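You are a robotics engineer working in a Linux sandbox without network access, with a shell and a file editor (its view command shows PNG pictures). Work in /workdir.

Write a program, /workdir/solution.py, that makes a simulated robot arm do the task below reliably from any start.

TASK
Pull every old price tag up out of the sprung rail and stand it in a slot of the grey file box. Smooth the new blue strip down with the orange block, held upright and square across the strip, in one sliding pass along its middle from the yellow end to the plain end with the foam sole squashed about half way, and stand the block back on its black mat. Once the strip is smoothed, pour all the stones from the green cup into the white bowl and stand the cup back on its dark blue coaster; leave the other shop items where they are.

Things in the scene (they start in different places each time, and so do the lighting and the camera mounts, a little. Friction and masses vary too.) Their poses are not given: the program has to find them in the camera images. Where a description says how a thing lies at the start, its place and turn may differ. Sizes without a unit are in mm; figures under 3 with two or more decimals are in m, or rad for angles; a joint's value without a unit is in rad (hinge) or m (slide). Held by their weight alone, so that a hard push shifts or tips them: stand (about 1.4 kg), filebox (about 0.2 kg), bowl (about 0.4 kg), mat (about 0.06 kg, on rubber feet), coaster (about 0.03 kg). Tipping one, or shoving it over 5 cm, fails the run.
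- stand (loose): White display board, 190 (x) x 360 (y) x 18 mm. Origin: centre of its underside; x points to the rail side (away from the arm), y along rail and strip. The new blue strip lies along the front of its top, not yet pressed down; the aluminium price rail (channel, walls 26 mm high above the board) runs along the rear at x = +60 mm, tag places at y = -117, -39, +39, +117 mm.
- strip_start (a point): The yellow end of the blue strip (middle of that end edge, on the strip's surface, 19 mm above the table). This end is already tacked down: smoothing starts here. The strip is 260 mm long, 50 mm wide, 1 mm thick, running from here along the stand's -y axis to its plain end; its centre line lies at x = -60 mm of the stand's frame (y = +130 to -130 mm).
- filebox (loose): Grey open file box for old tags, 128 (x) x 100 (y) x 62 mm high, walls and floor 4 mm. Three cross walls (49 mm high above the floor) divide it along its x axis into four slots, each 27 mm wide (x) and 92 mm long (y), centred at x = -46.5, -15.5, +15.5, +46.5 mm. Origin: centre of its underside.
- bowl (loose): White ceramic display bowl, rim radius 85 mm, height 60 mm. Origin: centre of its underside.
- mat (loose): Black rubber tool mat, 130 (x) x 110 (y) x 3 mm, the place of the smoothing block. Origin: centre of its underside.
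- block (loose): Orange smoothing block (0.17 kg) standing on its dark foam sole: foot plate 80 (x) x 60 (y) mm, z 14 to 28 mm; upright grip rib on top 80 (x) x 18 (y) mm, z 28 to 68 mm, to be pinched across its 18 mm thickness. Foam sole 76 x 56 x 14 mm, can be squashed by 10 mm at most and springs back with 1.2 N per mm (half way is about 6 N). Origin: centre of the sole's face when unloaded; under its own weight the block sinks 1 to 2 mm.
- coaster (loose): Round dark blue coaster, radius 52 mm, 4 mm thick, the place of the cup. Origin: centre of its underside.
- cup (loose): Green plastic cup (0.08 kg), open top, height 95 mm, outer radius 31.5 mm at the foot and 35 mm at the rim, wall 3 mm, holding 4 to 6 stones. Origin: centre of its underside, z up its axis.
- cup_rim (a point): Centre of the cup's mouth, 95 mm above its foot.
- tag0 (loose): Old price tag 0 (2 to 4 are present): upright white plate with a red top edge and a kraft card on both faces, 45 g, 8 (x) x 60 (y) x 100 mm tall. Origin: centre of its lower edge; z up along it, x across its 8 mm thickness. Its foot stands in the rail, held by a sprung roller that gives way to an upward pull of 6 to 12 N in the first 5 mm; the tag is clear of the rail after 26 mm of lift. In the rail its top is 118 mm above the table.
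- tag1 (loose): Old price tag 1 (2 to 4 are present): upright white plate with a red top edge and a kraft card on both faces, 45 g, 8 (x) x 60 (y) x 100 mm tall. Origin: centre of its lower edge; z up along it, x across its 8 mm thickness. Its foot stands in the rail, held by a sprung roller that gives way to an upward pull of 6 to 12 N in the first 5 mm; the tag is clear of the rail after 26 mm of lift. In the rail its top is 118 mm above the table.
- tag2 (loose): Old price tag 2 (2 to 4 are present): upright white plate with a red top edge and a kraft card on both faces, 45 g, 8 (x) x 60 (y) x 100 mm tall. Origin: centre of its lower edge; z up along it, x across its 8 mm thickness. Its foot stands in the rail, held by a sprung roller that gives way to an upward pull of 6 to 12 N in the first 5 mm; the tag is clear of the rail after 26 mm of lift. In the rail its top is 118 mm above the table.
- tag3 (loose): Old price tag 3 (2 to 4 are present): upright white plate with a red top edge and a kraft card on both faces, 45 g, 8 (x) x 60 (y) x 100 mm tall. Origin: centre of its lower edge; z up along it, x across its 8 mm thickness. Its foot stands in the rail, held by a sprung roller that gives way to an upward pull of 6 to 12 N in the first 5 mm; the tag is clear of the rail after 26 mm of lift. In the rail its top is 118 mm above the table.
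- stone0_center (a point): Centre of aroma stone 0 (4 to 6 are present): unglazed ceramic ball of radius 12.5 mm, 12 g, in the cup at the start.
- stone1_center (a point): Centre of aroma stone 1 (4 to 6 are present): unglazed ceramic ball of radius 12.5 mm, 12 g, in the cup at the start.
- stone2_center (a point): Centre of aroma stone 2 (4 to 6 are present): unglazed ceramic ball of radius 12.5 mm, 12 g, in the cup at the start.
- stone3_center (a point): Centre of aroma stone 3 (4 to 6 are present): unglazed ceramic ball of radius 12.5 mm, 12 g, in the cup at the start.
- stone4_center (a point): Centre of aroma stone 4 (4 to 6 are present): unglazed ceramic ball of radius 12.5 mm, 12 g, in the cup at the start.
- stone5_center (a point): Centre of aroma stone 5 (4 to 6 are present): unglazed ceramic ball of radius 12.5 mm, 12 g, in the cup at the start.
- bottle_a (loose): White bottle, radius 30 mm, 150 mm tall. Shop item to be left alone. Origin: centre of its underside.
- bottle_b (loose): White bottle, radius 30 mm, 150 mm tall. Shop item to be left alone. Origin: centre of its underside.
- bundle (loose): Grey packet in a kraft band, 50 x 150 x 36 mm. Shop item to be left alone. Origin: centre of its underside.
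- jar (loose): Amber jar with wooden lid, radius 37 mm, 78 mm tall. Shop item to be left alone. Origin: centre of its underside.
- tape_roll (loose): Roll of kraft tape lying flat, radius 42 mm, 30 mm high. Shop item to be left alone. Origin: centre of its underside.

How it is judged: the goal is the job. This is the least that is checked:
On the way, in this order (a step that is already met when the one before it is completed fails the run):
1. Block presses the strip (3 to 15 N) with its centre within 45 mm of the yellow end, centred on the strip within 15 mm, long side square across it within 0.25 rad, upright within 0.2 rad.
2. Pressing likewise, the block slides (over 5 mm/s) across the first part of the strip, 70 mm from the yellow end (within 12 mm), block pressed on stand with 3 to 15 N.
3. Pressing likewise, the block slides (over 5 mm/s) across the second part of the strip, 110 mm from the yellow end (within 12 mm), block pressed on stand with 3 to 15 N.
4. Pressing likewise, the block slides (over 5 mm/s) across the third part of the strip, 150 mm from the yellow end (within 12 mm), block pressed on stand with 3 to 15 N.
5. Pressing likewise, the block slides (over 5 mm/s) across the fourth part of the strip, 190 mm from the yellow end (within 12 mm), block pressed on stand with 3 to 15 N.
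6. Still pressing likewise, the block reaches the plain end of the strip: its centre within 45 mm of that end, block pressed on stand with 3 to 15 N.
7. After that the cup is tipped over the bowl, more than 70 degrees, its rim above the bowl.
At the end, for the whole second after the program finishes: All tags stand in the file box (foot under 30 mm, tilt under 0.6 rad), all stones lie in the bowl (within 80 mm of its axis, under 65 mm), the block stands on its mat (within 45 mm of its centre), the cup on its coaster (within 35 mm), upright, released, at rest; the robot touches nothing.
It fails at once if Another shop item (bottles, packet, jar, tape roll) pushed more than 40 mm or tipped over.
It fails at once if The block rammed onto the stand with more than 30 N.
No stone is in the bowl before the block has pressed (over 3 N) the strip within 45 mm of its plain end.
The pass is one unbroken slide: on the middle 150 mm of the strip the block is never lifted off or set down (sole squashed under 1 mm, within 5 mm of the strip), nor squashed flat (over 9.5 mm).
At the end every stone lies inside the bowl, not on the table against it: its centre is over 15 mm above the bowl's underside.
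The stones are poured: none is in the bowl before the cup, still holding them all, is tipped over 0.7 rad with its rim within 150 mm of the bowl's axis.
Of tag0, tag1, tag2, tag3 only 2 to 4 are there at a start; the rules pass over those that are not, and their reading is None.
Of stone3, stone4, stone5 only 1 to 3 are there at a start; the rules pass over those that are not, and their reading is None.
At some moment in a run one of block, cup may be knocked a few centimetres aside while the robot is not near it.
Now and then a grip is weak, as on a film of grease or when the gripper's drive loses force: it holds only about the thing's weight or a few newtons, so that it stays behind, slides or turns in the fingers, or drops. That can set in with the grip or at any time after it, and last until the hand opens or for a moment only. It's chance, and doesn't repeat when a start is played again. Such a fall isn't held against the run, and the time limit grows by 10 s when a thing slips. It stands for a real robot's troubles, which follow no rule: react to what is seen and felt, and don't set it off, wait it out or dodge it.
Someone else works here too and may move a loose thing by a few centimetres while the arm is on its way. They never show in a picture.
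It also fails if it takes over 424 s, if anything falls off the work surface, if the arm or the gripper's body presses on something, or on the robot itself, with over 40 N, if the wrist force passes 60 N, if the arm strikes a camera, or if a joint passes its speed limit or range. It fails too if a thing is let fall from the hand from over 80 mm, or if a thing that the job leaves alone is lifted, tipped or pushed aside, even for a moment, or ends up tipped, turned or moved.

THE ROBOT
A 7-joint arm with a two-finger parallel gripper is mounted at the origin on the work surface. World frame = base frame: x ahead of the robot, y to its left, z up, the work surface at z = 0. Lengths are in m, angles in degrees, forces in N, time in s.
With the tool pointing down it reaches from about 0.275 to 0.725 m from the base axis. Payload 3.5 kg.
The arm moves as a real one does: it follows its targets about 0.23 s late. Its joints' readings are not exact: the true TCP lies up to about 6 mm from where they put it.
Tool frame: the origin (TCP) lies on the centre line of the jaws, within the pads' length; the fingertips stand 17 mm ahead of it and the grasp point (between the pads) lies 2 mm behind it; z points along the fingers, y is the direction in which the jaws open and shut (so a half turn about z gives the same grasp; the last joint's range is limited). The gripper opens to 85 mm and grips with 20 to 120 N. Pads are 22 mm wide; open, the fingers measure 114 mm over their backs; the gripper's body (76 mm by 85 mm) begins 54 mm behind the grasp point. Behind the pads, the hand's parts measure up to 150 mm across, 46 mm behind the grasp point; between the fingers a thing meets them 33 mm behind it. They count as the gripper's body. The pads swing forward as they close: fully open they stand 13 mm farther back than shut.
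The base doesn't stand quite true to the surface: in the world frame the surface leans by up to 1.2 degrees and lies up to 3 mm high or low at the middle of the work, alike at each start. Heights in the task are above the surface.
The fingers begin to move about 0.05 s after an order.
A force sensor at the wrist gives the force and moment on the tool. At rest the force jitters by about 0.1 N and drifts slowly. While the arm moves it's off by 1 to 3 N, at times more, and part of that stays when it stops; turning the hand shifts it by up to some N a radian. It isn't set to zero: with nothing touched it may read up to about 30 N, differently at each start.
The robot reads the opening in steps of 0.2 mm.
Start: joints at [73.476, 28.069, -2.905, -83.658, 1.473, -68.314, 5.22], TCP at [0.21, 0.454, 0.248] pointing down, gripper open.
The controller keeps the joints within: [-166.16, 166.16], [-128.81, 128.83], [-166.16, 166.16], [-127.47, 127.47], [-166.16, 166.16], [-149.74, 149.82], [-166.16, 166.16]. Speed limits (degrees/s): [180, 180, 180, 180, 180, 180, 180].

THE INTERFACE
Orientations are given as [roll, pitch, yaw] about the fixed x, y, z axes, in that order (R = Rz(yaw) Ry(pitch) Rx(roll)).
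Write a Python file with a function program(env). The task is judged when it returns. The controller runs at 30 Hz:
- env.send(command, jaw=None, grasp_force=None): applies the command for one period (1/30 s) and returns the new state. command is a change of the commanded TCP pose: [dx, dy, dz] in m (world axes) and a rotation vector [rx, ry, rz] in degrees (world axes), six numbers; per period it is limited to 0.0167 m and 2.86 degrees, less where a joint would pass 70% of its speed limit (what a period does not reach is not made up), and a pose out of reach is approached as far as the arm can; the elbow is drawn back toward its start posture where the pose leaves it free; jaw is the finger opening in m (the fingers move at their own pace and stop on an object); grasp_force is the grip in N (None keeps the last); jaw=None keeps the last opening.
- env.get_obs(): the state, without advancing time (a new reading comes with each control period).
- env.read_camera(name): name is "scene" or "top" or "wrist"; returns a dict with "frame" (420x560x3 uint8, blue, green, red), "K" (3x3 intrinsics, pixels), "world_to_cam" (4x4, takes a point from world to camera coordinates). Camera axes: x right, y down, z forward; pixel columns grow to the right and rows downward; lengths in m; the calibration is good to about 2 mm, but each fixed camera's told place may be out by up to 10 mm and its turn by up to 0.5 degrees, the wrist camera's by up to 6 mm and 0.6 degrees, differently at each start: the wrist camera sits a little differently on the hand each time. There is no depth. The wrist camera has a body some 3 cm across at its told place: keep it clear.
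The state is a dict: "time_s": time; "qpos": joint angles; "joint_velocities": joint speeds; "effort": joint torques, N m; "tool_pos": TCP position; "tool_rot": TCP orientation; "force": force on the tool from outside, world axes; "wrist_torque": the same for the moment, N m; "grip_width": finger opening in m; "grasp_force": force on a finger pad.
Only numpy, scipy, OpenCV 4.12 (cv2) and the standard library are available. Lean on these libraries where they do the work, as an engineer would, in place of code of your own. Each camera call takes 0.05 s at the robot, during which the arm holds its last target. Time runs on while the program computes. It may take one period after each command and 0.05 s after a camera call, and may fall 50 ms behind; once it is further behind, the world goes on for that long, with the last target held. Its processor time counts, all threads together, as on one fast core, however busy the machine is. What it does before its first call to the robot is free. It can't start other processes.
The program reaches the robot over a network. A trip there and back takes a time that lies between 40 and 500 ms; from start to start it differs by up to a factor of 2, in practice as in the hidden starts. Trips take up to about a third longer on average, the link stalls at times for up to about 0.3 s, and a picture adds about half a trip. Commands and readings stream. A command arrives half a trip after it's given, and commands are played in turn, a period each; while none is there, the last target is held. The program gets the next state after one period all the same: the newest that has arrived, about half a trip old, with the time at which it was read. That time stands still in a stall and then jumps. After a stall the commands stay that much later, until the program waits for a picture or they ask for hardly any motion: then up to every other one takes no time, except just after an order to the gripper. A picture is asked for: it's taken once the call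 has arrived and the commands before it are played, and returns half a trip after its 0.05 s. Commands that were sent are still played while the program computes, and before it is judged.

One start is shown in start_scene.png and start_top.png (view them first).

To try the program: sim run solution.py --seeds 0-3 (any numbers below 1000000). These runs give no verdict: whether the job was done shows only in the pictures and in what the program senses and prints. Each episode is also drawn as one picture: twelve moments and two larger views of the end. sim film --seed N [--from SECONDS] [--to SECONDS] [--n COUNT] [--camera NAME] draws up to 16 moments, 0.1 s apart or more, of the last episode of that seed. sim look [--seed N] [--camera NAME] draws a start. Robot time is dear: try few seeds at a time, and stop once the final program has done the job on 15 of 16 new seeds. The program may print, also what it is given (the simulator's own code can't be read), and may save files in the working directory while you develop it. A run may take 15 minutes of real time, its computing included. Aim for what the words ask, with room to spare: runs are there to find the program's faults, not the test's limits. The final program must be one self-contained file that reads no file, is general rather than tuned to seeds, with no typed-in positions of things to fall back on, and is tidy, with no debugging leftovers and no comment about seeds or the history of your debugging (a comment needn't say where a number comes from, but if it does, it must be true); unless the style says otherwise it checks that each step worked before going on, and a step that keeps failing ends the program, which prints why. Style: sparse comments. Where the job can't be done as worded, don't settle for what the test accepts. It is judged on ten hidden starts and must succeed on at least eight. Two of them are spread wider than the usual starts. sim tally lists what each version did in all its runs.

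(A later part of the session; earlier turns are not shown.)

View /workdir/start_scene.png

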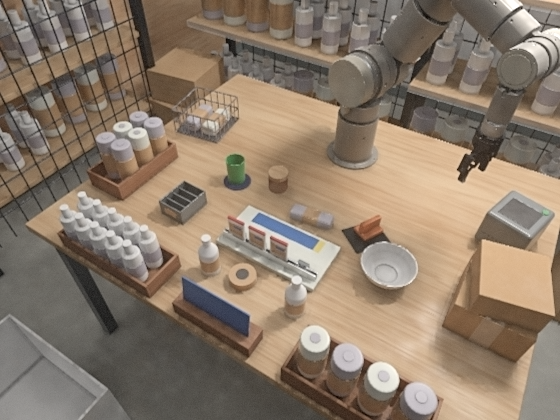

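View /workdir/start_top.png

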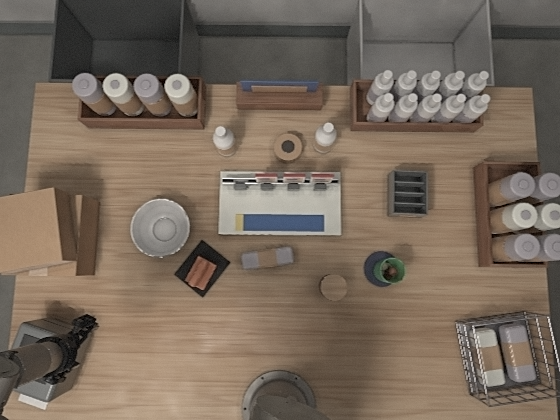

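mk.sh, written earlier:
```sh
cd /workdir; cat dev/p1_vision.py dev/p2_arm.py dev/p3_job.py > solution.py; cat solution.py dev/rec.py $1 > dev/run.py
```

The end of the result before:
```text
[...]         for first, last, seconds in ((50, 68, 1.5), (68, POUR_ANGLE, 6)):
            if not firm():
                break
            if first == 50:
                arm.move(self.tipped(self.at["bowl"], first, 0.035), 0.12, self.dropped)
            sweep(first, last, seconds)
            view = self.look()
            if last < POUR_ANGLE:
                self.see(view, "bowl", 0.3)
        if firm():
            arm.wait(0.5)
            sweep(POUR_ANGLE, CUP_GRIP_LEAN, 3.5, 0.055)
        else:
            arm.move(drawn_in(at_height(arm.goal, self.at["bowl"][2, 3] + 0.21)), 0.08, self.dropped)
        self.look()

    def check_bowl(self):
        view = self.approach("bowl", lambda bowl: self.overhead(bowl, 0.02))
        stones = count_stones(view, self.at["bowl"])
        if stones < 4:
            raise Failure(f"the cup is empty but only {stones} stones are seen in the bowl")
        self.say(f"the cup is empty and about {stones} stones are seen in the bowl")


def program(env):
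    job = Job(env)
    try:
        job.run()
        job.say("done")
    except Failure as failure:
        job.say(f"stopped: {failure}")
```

```bash
cd /workdir && sh dev/mk.sh && cat dev/mk.sh dev/hook_tag.py dev/rec.py && cat dev/p3_job.py
```

```bash
cd /workdir && cat dev/p2_arm.py; sim tally
```

```bash
cd /workdir && cat dev/p1_vision.py
```

```text
cd /workdir; cat dev/p1_vision.py dev/p2_arm.py dev/p3_job.py > solution.py; cat solution.py dev/rec.py $1 > dev/run.py
HS = {}
def HOOK(e, k):
    j = JOB[0]; o = e.get_obs()
    if o['time_s'] < 2: HS.clear()
    if j.held == 'tag' and o['tool_pos'][2] > .2 and len(j.filed) == 1:
        HS['n'] = HS.get('n', 0) + 1
        if HS['n'] == 35: HS['open'] = 8
    if HS.get('open', 0) > 0:
        HS['open'] -= 1; return dict(jaw=0.012 if HS['open'] else 0.0)
    return k


import pickle, time as _time
_program = program
_see, _picture = Job.see, Arm.picture
REC = {'log': [], 'pics': [], 'fits': [], 'views': []}
def _rsee(self, view, name, *a):
    known = self.at[name]; m = _see(self, view, name, *a)
    REC['fits'].append((len(REC['pics']) - 1, name, self.at[name], m, view.to_cam, np.packbits(view.clear)))
    if m is None or m > 0.02 and self.arm.time > 35: print('      see', round(self.arm.time, 1), name, m if m is None else round(m * 1000, 1))
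    return m
Job.see = _rsee
_look = Arm.look
def _rlook(self, *a, **k):
    v = _look(self, *a, **k); REC['views'].append((len(REC['pics']) - 1, v.to_cam, v.tool, np.packbits(v.clear), JOB[0].held, JOB[0].in_hand, dict(JOB[0].at), JOB[0].table)); return v
Arm.look = _rlook
JOB = []
_init = Job.__init__
def _rinit(self, env): JOB[:] = [self]; _init(self, env)
Job.__init__ = _rinit
class _Env:
    def __init__(s, e): s.e = e
    def get_obs(s): return s.e.get_obs()
    def send(s, c, **k):
        k = HOOK(s.e, k) if 'HOOK' in globals() else k
        o = s.e.send(c, **k); REC['log'].append(o); return o
    def read_camera(s, n):
        c = s.e.read_camera(n); REC['pics'].append((n, c, s.e.get_obs())); return c
def program(env):
    for v in REC.values(): v.clear()
    try: _program(_Env(env))
    finally:
        key = '%03d' % (int(REC['pics'][1][1]['world_to_cam'][0, 3] * 1e6) % 1000)
        L = REC['log']; weak = [(round(o['time_s'], 1), round(o['grasp_force'], 1)) for i, o in enumerate(L[8:-8], 8) if 0 < o['grasp_force'] < 15 and L[i-1]['grasp_force'] >= 15 and abs(L[i+2]['grip_width'] - L[i-2]['grip_width']) < .003]
        print('weak', weak, 'lag', round(JOB[0].arm.lag, 2), 'qmax', np.abs([o['qpos'] for o in L]).max(0).round(), 'qmin4', np.abs([o['qpos'][3] for o in L]).min().round())
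        print('rec', key); pickle.dump(REC, open('dev/rec/%s.pkl' % key, 'wb'))


# ---------------------------------------------------------------- the job

ATTEMPTS = 4
HAND_CLEARANCE = 0.185
LOAD_CLEARANCE = 0.122
BOARD_HEIGHT = 0.018
BASE_HEIGHT = {"block": 0.002, "cup": 0.004}
PLACE_OF = {"mat": "block", "coaster": "cup"}
FOOTPRINT = {"stand": (0.2, 0.37), "bowl": (0.15, 0.15), "mat": (0.13, 0.11), "box": (0.13, 0.1)}
GRIP_WIDTH = {"tag": (0.005, 0.011), "fallen tag": (0.055, 0.064), "block": (0.014, 0.022), "cup": (0.058, 0.074)}
Play = namedtuple("Play", "swings slack noise seat_slack")
# How a thing can move between the pads, and the smallest slide that a picture shows reliably.
GRIP_PLAY = {
    "tag": Play((0,), (0, 0.001, 0.01, 0, 0, 0), 0.004, (0.004, 0.002, 0, 0, 0, 0.01)),
    "block": Play((0,), (0, 0.001, 0.01, 0, 0, 0), 0.005, (0, 0.002, 0.005, 0, 0, 0.01)),
    "cup": Play(range(-108, 109, 4), (0.004, 0.001, 0.004, 0.02, 0.1, 0), 0.004, (0.004, 0.002, 0, 0, 0, 0)),
}
TAG_LEAN = 8
STRIP_X = -0.06
PASS_START, PASS_END, PASS_SPEED = 0.112, -0.115, 0.025
PRESS_FORCE = 6.4
FOAM_STIFFNESS = 1200
CUP_GRIP_LEAN = 42
CUP_GRIP_HEIGHT = 0.082
POUR_ANGLE = 110


class Slip(Exception):
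    """A grip missed, or the thing in the hand was lost or has shifted too far."""


class Job:
    def __init__(self, env):
        self.arm = Arm(env)
        self.table = self.overhead_error = np.eye(4)
        self.at = {}
        self.held = self.in_hand = self.in_picture = self.gripped = self.last_held = None
        self.in_rail, self.filed = [], {}
        self.smoothed = self.poured = False

    def say(self, text):
        print(f"{self.arm.time:6.1f} s  {text}")

    def run(self):
        self.survey("stand", "cup", "block", "mat", "coaster", "bowl", "box")
        self.calibrate()
        self.file_tags()
        self.persist("block", self.smooth_strip)
        self.persist("cup", self.pour_stones)
        self.tidy_up()
        self.check_bowl()

    def persist(self, name, work):
        for _ in range(ATTEMPTS + 1):
            try:
                return work()
            except Slip as slip:
                self.say(slip)
                if self.held:
                    self.at[name] = self.last_held
                self.let_go(0.085 if name == "cup" else 0.05, 0.08)
                self.at[name] = self.standing(name, self.at[name])
        raise Failure(f"the {name} keeps slipping")

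    def tidy_up(self):
        """Put the block and the cup back if they have been knocked off their places since."""
        self.survey("cup", "block")
        for name, place, work in (("block", "mat", self.smooth_strip), ("cup", "coaster", self.pour_stones)):
            if distance(self.at[name], self.at[place]) > 0.018:
                self.approach(name, self.overhead)
                if distance(self.at[name], self.at[place]) > 0.02:
                    self.persist(name, work)

    # ---- seeing

    def standing(self, name, pose):
        """The pose set level on the surface below it."""
        height = BASE_HEIGHT.get(name, 0)
        if height and "stand" in self.at and (np.abs(inv(self.at["stand"]) @ pose)[:2, 3] < (0.095, 0.18)).all():
            height = BOARD_HEIGHT
        local = inv(self.table) @ pose
        return self.table @ shift(local[0, 3], local[1, 3], height) @ turn("z", yaw_of(local))

    def survey(self, *names):
        """Find things with the overhead camera, the arm out of its way."""
        if distance(self.arm.goal, self.arm.home) > 0.01:
            self.go(self.arm.home)
            self.arm.arrive()
        view = self.arm.picture("top")
        for name in names:
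            for _ in range(ATTEMPTS):
                pose = self.find_from_above(view, name)
                if pose is not None:
                    self.at[name] = self.standing(name, self.overhead_error @ pose)
                    break
                view = self.arm.picture("top")
            else:
                raise Failure(f"the overhead camera does not show the {name}")

    def find_from_above(self, view, name):
        if name in PLACE_OF:
            near = inv(self.overhead_error) @ self.at.get(name, self.at[PLACE_OF[name]])
            pose, support = locate(view, name, shift(*near[:2, 3]), 0.06, 90, 0)
            return pose if support > 0.2 else None
        taken = [(inv(self.overhead_error) @ self.at[other], size) for other, size in FOOTPRINT.items()
                 if other in self.at and other != name and name not in BASE_HEIGHT]
        pose, quality = spot(view, name, taken)
        return pose if quality > 0.2 else None

    def look(self):
        """A wrist picture with the held thing checked and masked out."""
        view = self.arm.look()
        if self.held:
            self.check_grip(view)
            for part in BODIES[self.held]:
                view.hide(apply(view.tool @ self.in_hand, part))
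        return view

    def see(self, view, name, least_support=0.42):
        """Update a thing's pose from a wrist view; returns how far it moved, or None if it is not seen."""
        known = self.at[name]
        if name == "box":
            self.hide_filed_tags(view)
        pose, support = locate(view, name, self.standing(name, known), 0.06, 12 if name == "stand" else 30)
        if support < least_support:
            return None
        self.at[name] = pose
        return np.linalg.norm((pose - known)[:2, 3]) + 0.05 * np.linalg.norm(rotvec(pose @ inv(known)))

    def hide_filed_tags(self, view):
        for slot, lean in self.filed.items():
            view.hide(apply(self.slot_pose(self.at["box"], slot, 1.4 * lean), slab(0.016, 0.066, 0.04, 0.102)))

    def go(self, target):
        """Travel with the hand, and whatever it holds, above everything on the way."""
        height = 0
        for tool in (self.arm.goal, target):
            surface = self.standing("hand", tool)[2, 3]
            height = max(height, surface + HAND_CLEARANCE)
            if self.held:
                lowest = apply(tool @ self.in_hand, np.vstack(BODIES[self.held]))[:, 2].min()
                height = max(height, surface + LOAD_CLEARANCE + tool[2, 3] - lowest)
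        self.arm.travel(target, height, self.dropped)

    def approach(self, name, station, tolerance=0.025):
        """Go to station(pose of the thing) and look, until the thing is where it was expected."""
        for _ in range(ATTEMPTS + 1):
            self.go(station(self.at[name]))
            view = self.look()
            moved = self.see(view, name)
            if moved is None:
                self.say(f"lost sight of the {name}")
                self.survey(name)
            elif moved < tolerance:
                return view
        raise Failure(f"cannot get a steady view of the {name}")

    def calibrate(self):
        """Learn the wrist camera's seat and the table's lean from views of the stand."""
        pitch = -20 if np.linalg.norm(self.at["stand"][:2, 3]) > 0.55 else 20
        stations = [(0, 0.24, 90, 0, 0), (0, 0.24, -90, 0, 0), (0, 0.2, 0, -20, 0), (0, 0.2, 0, 0, pitch),
                    (0, 0.24, 0, 0, 0), (0.085, 0.14, 0, 0, 0), (-0.085, 0.14, 0, 0, 0)]
        model, from_above = MODELS["stand"], self.at["stand"]
        for _ in range(ATTEMPTS):
            views = []
            for y, z, heading, roll, pitch in stations:
                station = shift(STRIP_X, y, z) @ turn("xy", (roll, pitch)) @ turn("z", heading) @ DOWN
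                if views:
                    self.arm.move(drawn_in(self.at["stand"] @ station), spin=75)
                view = self.approach("stand", lambda stand: drawn_in(stand @ station), 0.04)
                pose = refine(view, model, self.at["stand"], [0.01] * 3 + [0.03] * 3, (4, 3))[0]
                views.append((view, find_edges(view, model, pose, 3)))
            _, seat, error = adjust(views, self.at["stand"], [0.004] * 3 + [0.007] * 3, 0.25)
            if error < 0.9:
                self.arm.mount_error = seat
                for view, _ in views:
                    view.to_cam = inv(seat) @ view.to_cam
                self.table = adjust(views, self.at["stand"], [0] * 6, 0)[0]
                self.overhead_error = frame(np.clip((self.table - from_above)[:3, 3], -0.022, 0.022))
                self.at = {name: self.standing(name, self.overhead_error @ pose) for name, pose in self.at.items()}
                self.at["stand"] = self.table
                self.say(f"wrist camera calibrated, worst view off by {error:.2f} px")
                return
        raise Failure("the wrist views of the stand do not agree")

    # ---- holding

    def held_model(self, view, in_hand):
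        if self.held == "block":  # its end faces mirror the surroundings
            for end in (-1, 1):
                view.hide(apply(view.tool @ in_hand, cuboid((0.036 * end, 0.052 * end), (-0.04, 0.04), (0.02,))))
        return [(channel, [apply(in_hand, part) for part in parts], weight) for channel, parts, weight in MODELS[self.held]]

    def take(self, name, pose, force, watch=True):
        """Close the fingers on a thing at the given pose and note how it looks between them."""
        self.arm.grip(force)
        self.held, self.last_held, self.in_picture = name, pose, None
        self.in_hand = self.gripped = inv(self.arm.pose()) @ pose
        if self.dropped():
            raise Slip(f"the fingers missed the {name}")
        if watch:
            view = self.arm.look(free=False)
            seen = refine(view, self.held_model(view, self.in_hand), view.tool, GRIP_PLAY[name].seat_slack)[0]
            self.in_picture = inv(view.tool) @ seen @ self.in_hand

    def let_go(self, width, rise):
        self.held = None
        self.arm.open(width)
        self.arm.move(drawn_in(at_height(self.arm.goal, min(self.arm.goal[2, 3] + rise, 0.24))), 0.1)

    def dropped(self):
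        if not self.held:
            return False
        if GRIP_WIDTH[self.held][0] < self.arm.width < GRIP_WIDTH[self.held][1]:
            self.last_held = self.arm.pose() @ self.in_hand
            return False
        return True

    def weak(self):
        return self.arm.recent("grasp_force", 6).max() < 15

    def tool_for(self, pose):
        return pose @ inv(self.in_hand)

    def shifted(self):
        """How far the held thing has slid and turned since it was gripped."""
        change = self.in_hand @ inv(self.gripped)
        return np.linalg.norm(change[:3, 3]), np.degrees(np.linalg.norm(rotvec(change)))

    def check_grip(self, view):
        """Follow the held thing as it slides or turns between the pads."""
        if self.dropped():
            raise Slip(f"the {self.held} fell out of the hand")
        if self.in_picture is None:
            return
        model = self.held_model(view, self.in_picture)
        swings, slack, noise, _ = GRIP_PLAY[self.held]
        slides = np.arange(-0.014, 0.0301, 0.002)
        shifts = np.outer(-slides, UP)
        scores = np.array([contrast(view, model, view.tool @ turn("y", a), 0.002, shifts) - 0.01 * abs(a) for a in swings])
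        i, j = np.unravel_index((scores - 20 * np.abs(slides)).argmax(), scores.shape)
        starts = (view.tool, frame(shifts[j]) @ view.tool @ turn("y", swings[i]))
        pose, support, _ = max((refine(view, model, start, slack, (8, 4)) for start in starts), key=lambda fit: fit[2])
        change = inv(view.tool) @ pose
        if support > 0.25 and (np.linalg.norm(change[:3, 3]) > noise or np.linalg.norm(rotvec(change)) > 0.08):
            self.in_hand, self.in_picture = change @ self.in_hand, change @ self.in_picture
            self.say("the {} has shifted in the hand by {:.3f} m and {:.0f} degrees".format(self.held, *self.shifted()))

    def lift_off(self, rise, slide):
        """Raise the hand a little and make sure the thing came along."""
        self.gripped = self.in_hand
        self.arm.move(shift(z=rise) @ self.arm.goal, 0.03)
        self.look()
        if self.shifted()[0] > slide or self.weak():
            self.arm.move(shift(z=min(0, self.shifted()[0] + 0.002 - rise)) @ self.arm.goal, 0.03)
            raise Slip(f"the grip on the {self.held} is weak")

    def set_down(self, pose, force, early=0.01):
        """Lower the held thing onto its place by touch; False if it meets something too early."""
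        arm = self.arm
        if arm.feel(shift(z=0.0035) @ self.tool_for(pose), 0.035, 4) and not self.dropped():
            arm.touch_down(0.01, force)
        if self.dropped():
            raise Slip(f"the {self.held} fell out of the hand")
        return (arm.pose() @ self.in_hand)[2, 3] - pose[2, 3] < early

    def put_back(self, place, pose_on, force, opening):
        """Stand the held thing on its mat or coaster and see that it is there."""
< truncated lines 318-421 >
...ip("the tag does not come out of the rail")

    def tug(self, seat, rise, speed):
        """Pull the held tag up from its seat; if it slides through the fingers, lower it again."""
        self.arm.feel(shift(z=rise) @ self.tool_for(seat), speed, 30)
        self.check_grip(self.arm.look(free=False))
        if self.shifted()[0] < 0.008:
            return True
        self.arm.feel(shift(z=0.002) @ self.tool_for(seat), 0.015, 15)
        return False

    def stow_tag(self, slot, lean, flip):
        """Stand the held tag in a slot, leaning away from the slots still to be filled."""
        arm = self.arm

        def tool(box, lift):
            return self.tool_for(self.slot_pose(box, slot, lean, flip, lift))

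        for _ in range(ATTEMPTS):
            self.approach("box", lambda box: drawn_in(tool(box, 0.12)), 0.02)
            above = drawn_in(tool(self.at["box"], 0.108))
            if np.linalg.norm((above - arm.goal)[:2, 3]) > 0.004:
                arm.move(above)
            arm.move(tool(self.at["box"], 0.07), 0.08)
            moved = self.see(self.look(), "box")
            if moved is not None and moved < 0.008:
                arm.move(tool(self.at["box"], 0.066))
                if self.set_down(self.slot_pose(self.at["box"], slot, lean, flip), 1.0, 0.025):
                    self.let_go(arm.width + 0.01, 0.05)
                    self.filed[slot] = lean
                    return
            arm.move(drawn_in(at_height(arm.goal, tool(self.at["box"], 0.12)[2, 3])), 0.1)
        raise Failure("the tag does not go into its slot")

    def rescue_tag(self):
        """Lay a fallen tag straight on the board, take it by its top end and file it from the far side."""
        arm = self.arm
        arm.step(jaw=0.085)
        tag = self.seek_fallen_tag()
        if tag is None:
            if self.tags_in_box() <= len(self.filed):
                raise Failure("a tag has fallen and cannot be found")
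            self.filed[min(self.free_slots())] = TAG_LEAN
            return
        self.say("picking up a fallen tag")
        tag = self.inspect_fallen_tag(tag)
        on_edge = tag[2, 1] > 0.9
        level = turn("y", 90 - np.degrees(np.arcsin(tag[2, 2])))
        if on_edge:
            level = turn("z", 90) @ turn("y", 90)
        attitude = min((level @ turn("z", heading) @ DOWN for heading in (0, 180)),
                       key=lambda attitude: strain(shift(z=0.1) @ tag @ shift(z=0.055) @ attitude))
        self.pinch("tag" if on_edge else "fallen tag", tag, attitude, (0, 0.01, 0.055) if on_edge else (-0.0025, 0, 0.055))

        def laid(stand):
            """Flat between the board's front edge and the rail, or on edge there and about to topple flat."""
            poses = []
            for heading in (90, -90):
                pose = turn("z", heading) @ turn("y", -90) @ shift(z=-0.08)
                if on_edge:
                    pose = shift(0.03) @ turn("y", 65) @ shift(-0.03) @ pose
                poses.append(stand @ shift(-0.035, 0, BOARD_HEIGHT + 0.005) @ pose)
            return max(poses, key=lambda pose: -self.tool_for(pose)[2, 2] - strain(self.tool_for(pose)) / 200)

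        self.approach("stand", lambda stand: self.tool_for(shift(z=0.13) @ laid(stand)))
        tag = laid(self.at["stand"])
        arm.move(self.tool_for(shift(z=0.02) @ tag))
        arm.settle()
        self.set_down(tag, 1.0)
        self.let_go(0.03 if on_edge else 0.085, 0.07)
        arm.step(jaw=0.085)
        tag = self.seek_fallen_tag()
        if tag is None or tag[2, 0] < 0.95:
            raise Slip("the fallen tag does not lie flat on the board")
        self.pinch("fallen tag", self.inspect_fallen_tag(tag), turn("y", 48) @ turn("z", 180) @ DOWN, (-0.0025, 0, 0.086))
        slot = max(self.free_slots())
        self.approach("box", lambda box: drawn_in(self.tool_for(
            self.slot_pose(box, slot, 0, 180, 0.125) @ shift(0.13) @ turn("y", -TAG_LEAN))))
        self.stow_tag(slot, -TAG_LEAN, 180)

    def look_for_fallen_tag(self, near):
        view = self.look()
        self.hide_filed_tags(view)
        for y in self.in_rail:
            view.hide(apply(self.at["stand"] @ shift(0.06, y, BOARD_HEIGHT), BODIES["tag"][0]))
        return find_fallen_tag(view, self.standing("tag", frame(near))[2, 3])

    def seek_fallen_tag(self):
        below = self.standing("tag", self.last_held @ shift(z=0.05))[:3, 3]
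        for dx, dy in ((-0.03, 0), (0.07, 0), (-0.15, 0), (-0.03, 0.15), (-0.03, -0.15), (0.07, 0.12), (0.07, -0.12)):
            centre = below + (dx, dy, 0)
            self.go(leaned_in(frame(centre + 0.23 * UP) @ DOWN, centre))
            tag = self.look_for_fallen_tag(below)
            if tag is not None:
                return tag
        return None

    def inspect_fallen_tag(self, tag):
        """Measure a fallen tag from close by."""
        middle = tag @ shift(z=0.055)
        self.go(self.overhead(middle, 0, 0.15))
        closer = self.look_for_fallen_tag(middle[:3, 3])
        if closer is None or distance(closer, tag) > 0.04:
            raise Slip("the fallen tag is not where it seemed to be")
        return closer

    def pinch(self, name, tag, attitude, point):
        """Grip a fallen tag so that the lowest part of the fingertips ends at a point in it, and lift it."""
        arm = self.arm
        width = 0.008 if name == "tag" else 0.06
        tool = tag @ attitude
        tips = apply(tool, cuboid((-0.011, 0.011), (0,), (fingertip(width),)))
        lowest = tips.mean(axis=0) if np.ptp(tips[:, 2]) < 0.008 else tips[tips[:, 2].argmin()]
        tool = frame(apply(tag, point) - lowest) @ tool
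        arm.step(jaw=0.04 if name == "tag" else 0.074)
        self.go(drawn_in(at_height(tool, max(arm.goal[2, 3], tool[2, 3] + 0.1))))
        arm.move(shift(z=0.045) @ tool)
        arm.arrive()
        if not arm.feel(tool, 0.01, 3):
            if distance(arm.pose(), tool) > 0.004:
                raise Slip("the fingers bumped into something beside the fallen tag")
            arm.move(shift(z=0.003) @ arm.goal)
        self.take(name, tag, 50, watch=False)
        arm.move(drawn_in(shift(z=0.12) @ arm.goal), 0.08, self.dropped)

    # ---- strip

    def smooth_strip(self):
        self.pick_block()
        for _ in range(2):
            if not self.smoothed:
                self.slide()
        self.put_back("mat", self.block_on_mat, 1.5, 0.05)
        if not self.smoothed:
            raise Failure("the block did not keep its pressure on the strip")

    def pick_block(self):
        def over(block, z):
            return min((block @ shift(z=z) @ turn("z", heading) @ DOWN for heading in (0, 180)),
                       key=lambda tool: strain(tool) + abs(lean_and_heading(tool)[1]) / 100)

        self.arm.step(jaw=0.05)
        self.approach("block", lambda block: over(block, 0.19))
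        self.approach("block", lambda block: over(block, 0.115), 0.008)
        block = self.at["block"]
        self.arm.move(over(block, 0.09))
        if not self.arm.feel(over(block, 0.044), 0.04, 7):
            raise Slip("the fingers bumped into the block")
        self.take("block", block, 80)
        self.lift_off(0.016, 0.008)

    def on_strip(self, stand, y, z):
        """The tool pose that holds the block square across the strip, its sole z above it."""
        return max((self.tool_for(stand @ shift(STRIP_X, y, 0.019 + z) @ turn("z", flip)) for flip in (0, 180)),
                   key=lambda tool: tool[0, 0])

    def slide(self):
        """One pass along the strip under force control."""
        arm = self.arm
        self.approach("stand", lambda stand: self.on_strip(stand, PASS_START - 0.06, 0.125))
        self.approach("stand", lambda stand: self.on_strip(stand, PASS_START, 0.03), 0.008)
        arm.wait(0.3)
        stand, rest = self.at["stand"], arm.force()[2]
        y, z = PASS_START, self.press(PASS_START, 0.002, rest)
        speed, regrips, pressures = 0, 0, []
        while y > PASS_END:
            speed = min(PASS_SPEED, speed + 0.04 / RATE, 0.006 + 2 * (y - PASS_END))
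            y -= speed / RATE
            pressures.append(arm.force(4)[2] - rest)
            excess = np.clip(pressures[-1] - PRESS_FORCE, -4, 4)
            z += (0.9 * min(0, excess + 0.3) + 0.5 * max(0, excess - 0.9)) / FOAM_STIFFNESS / RATE
            arm.step(self.on_strip(stand, y, z))
            if self.dropped():
                regrips += 1
                if regrips > ATTEMPTS:
                    raise Failure("the grip on the block keeps giving way")
                self.say("the grip on the block gave way; gripping it again where it stands")
                arm.settle()
                lost = arm.width - GRIP_WIDTH["block"][0]
                arm.open(min(arm.width + 0.008, 0.085))
                arm.move(self.on_strip(stand, min(y + lost / 2, PASS_START), z + 0.002), 0.03)
                arm.grip(80)
                if self.dropped():
                    raise Slip("the block is out of the hand")
                y = min(y + lost / 2 + 0.015, PASS_START)
                speed, z = 0, self.press(y, z, rest)
                del pressures[-RATE // 2:]
        arm.settle()
        pressures.append(arm.force()[2] - rest)
        self.smoothed = np.mean(np.abs(np.array(pressures) - PRESS_FORCE - 1) > 4) < 0.06
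        self.say(f"slid along the strip, pressing with {min(pressures):.1f} to {max(pressures):.1f} N")
        arm.move(self.on_strip(stand, y, z - 0.001 + PRESS_FORCE / FOAM_STIFFNESS), 0.03)
        self.lift_off(0.018, 0.01)

    def press(self, y, z, rest):
        """Lower the block on the strip until the foam is half squashed; returns the height of the sole."""
        for _ in range(15):
            self.arm.move(self.on_strip(self.at["stand"], y, z), 0.03)
            self.arm.settle()
            if self.dropped():
                raise Slip("the block fell out of the hand")
            excess = self.arm.force(5)[2] - rest - PRESS_FORCE
            if abs(excess) < 0.6:
                return z
            z += np.clip(0.9 * excess / FOAM_STIFFNESS, -0.004, 0.004)
        raise Failure("the block does not come to press on the strip")

    def block_on_mat(self, mat):
        return min((mat @ shift(z=0.003) @ turn("z", flip) for flip in (0, 180)),
                   key=lambda pose: strain(self.tool_for(pose)) + abs(lean_and_heading(self.tool_for(pose))[1]) / 100)

    # ---- stones

    def pour_stones(self):
        self.pick_cup()
        if not self.poured:
            self.pour()
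        spin = turn("z", self.cup_heading(self.standing("coaster", self.at["coaster"]), self.in_hand))
        view = self.put_back("coaster", lambda coaster: coaster @ spin @ shift(z=0.004), 1.2, 0.085)
        self.poured = shows_empty(view, self.at["cup"])
        if not self.poured:
            raise Slip("there are still stones in the cup")

    def cup_heading(self, cup, in_hand):
        """The turn of an upright cup about its axis that suits the arm and leaves the fingers room."""
        def cost(heading):
            tool = cup @ turn("z", heading) @ inv(in_hand)
            fingers = apply(tool, [(0, 0.055, 0), (0, -0.055, 0)])
            crowding = sum(max(0, radius + 0.02 - np.linalg.norm((fingers - self.at[name][:3, 3])[:, :2], axis=1).min())
                           for name, radius in (("bowl", 0.085), ("box", 0.08), ("block", 0.05)))
            outboard = abs(apply(tool, (0, 0, -0.2))[1])
            twisted = abs(lean_and_heading(tool)[1] - azimuth(tool))
            return strain(shift(z=0.13) @ tool) + strain(tool) + 500 * crowding + 30 * outboard + 0.3 * max(0, twisted - 95)

        return min(range(0, 360, 10), key=cost)

    def pick_cup(self):
        """Grip the cup slantwise under its rim, so that the hand stays clear of the mouth."""
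        arm = self.arm
        grip = shift(z=CUP_GRIP_HEIGHT) @ turn("y", CUP_GRIP_LEAN) @ DOWN
        arm.step(jaw=0.085)
        spin = turn("z", self.cup_heading(self.at["cup"], inv(grip)))
        self.approach("cup", lambda cup: cup @ spin @ shift(z=0.185) @ DOWN)
        self.approach("cup", lambda cup: shift(z=0.055) @ cup @ spin @ grip, 0.008)
        cup = self.at["cup"] @ spin
        arm.move(shift(z=0.045) @ cup @ grip)
        if not arm.feel(cup @ grip, 0.03, 4):
            raise Slip("the fingers bumped into the cup")
        self.take("cup", cup, 60)
        self.lift_off(0.011, 0.006)

    def tipped(self, bowl, angle, lift=0.0, aside=0.0):
        """The tool pose that holds the cup tipped by the angle, its lip low over the middle of the bowl."""
        side = np.sign(bowl[1, 3])
        heading = azimuth(bowl) + 62 * side
        sin, cos = np.sin(np.radians(angle)), np.cos(np.radians(angle))
        lip_x = min(0.005, 0.095 - 0.095 * sin - 0.067 * cos)
        lip_z = 0.072 + lift + max(0, 0.097 * cos)
        lip = frame(bowl[:3, 3]) @ turn("z", heading) @ shift(lip_x, aside * side, lip_z)
        return drawn_in(self.tool_for(lip @ turn("y", -angle) @ shift(0.035, 0, -0.095)))

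    def pour(self):
        """Tip the cup over the bowl; gives up, the cup raised, if it turns in the fingers."""
        arm = self.arm

        def sweep(first, last, seconds, lift=0.0):
            arm.move(self.tipped(self.at["bowl"], first), 0.1, self.dropped)
            arm.follow(lambda s: self.tipped(self.at["bowl"], first + s * (last - first), s * lift), seconds, self.dropped)

        def firm():
            return self.shifted()[1] < 10 and self.shifted()[0] < 0.008 and not self.weak()

        arm.move(drawn_in(at_height(arm.goal, self.at["cup"][2, 3] + 0.21)), 0.1, self.dropped)
        self.approach("bowl", lambda bowl: drawn_in(
            self.tipped(bowl, CUP_GRIP_LEAN, 0.055, 0.08) @ self.in_hand @ inv(self.gripped)))
        for first, last, seconds in ((50, 68, 1.5), (68, POUR_ANGLE, 6)):
            if not firm():
                break
            if first == 50:
                arm.move(self.tipped(self.at["bowl"], first, 0.035), 0.12, self.dropped)
            sweep(first, last, seconds)
            view = self.look()
            if last < POUR_ANGLE:
                self.see(view, "bowl", 0.3)
        if firm():
            arm.wait(0.5)
            sweep(POUR_ANGLE, CUP_GRIP_LEAN, 3.5, 0.055)
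        else:
            arm.move(drawn_in(at_height(arm.goal, self.at["bowl"][2, 3] + 0.21)), 0.08, self.dropped)
        self.look()

    def check_bowl(self):
        view = self.approach("bowl", lambda bowl: self.overhead(bowl, 0.02))
        stones = count_stones(view, self.at["bowl"])
        if stones < 4:
            raise Failure(f"the cup is empty but only {stones} stones are seen in the bowl")
        self.say(f"the cup is empty and about {stones} stones are seen in the bowl")


def program(env):
    job = Job(env)
    try:
        job.run()
        job.say("done")
    except Failure as failure:
        job.say(f"stopped: {failure}")
```

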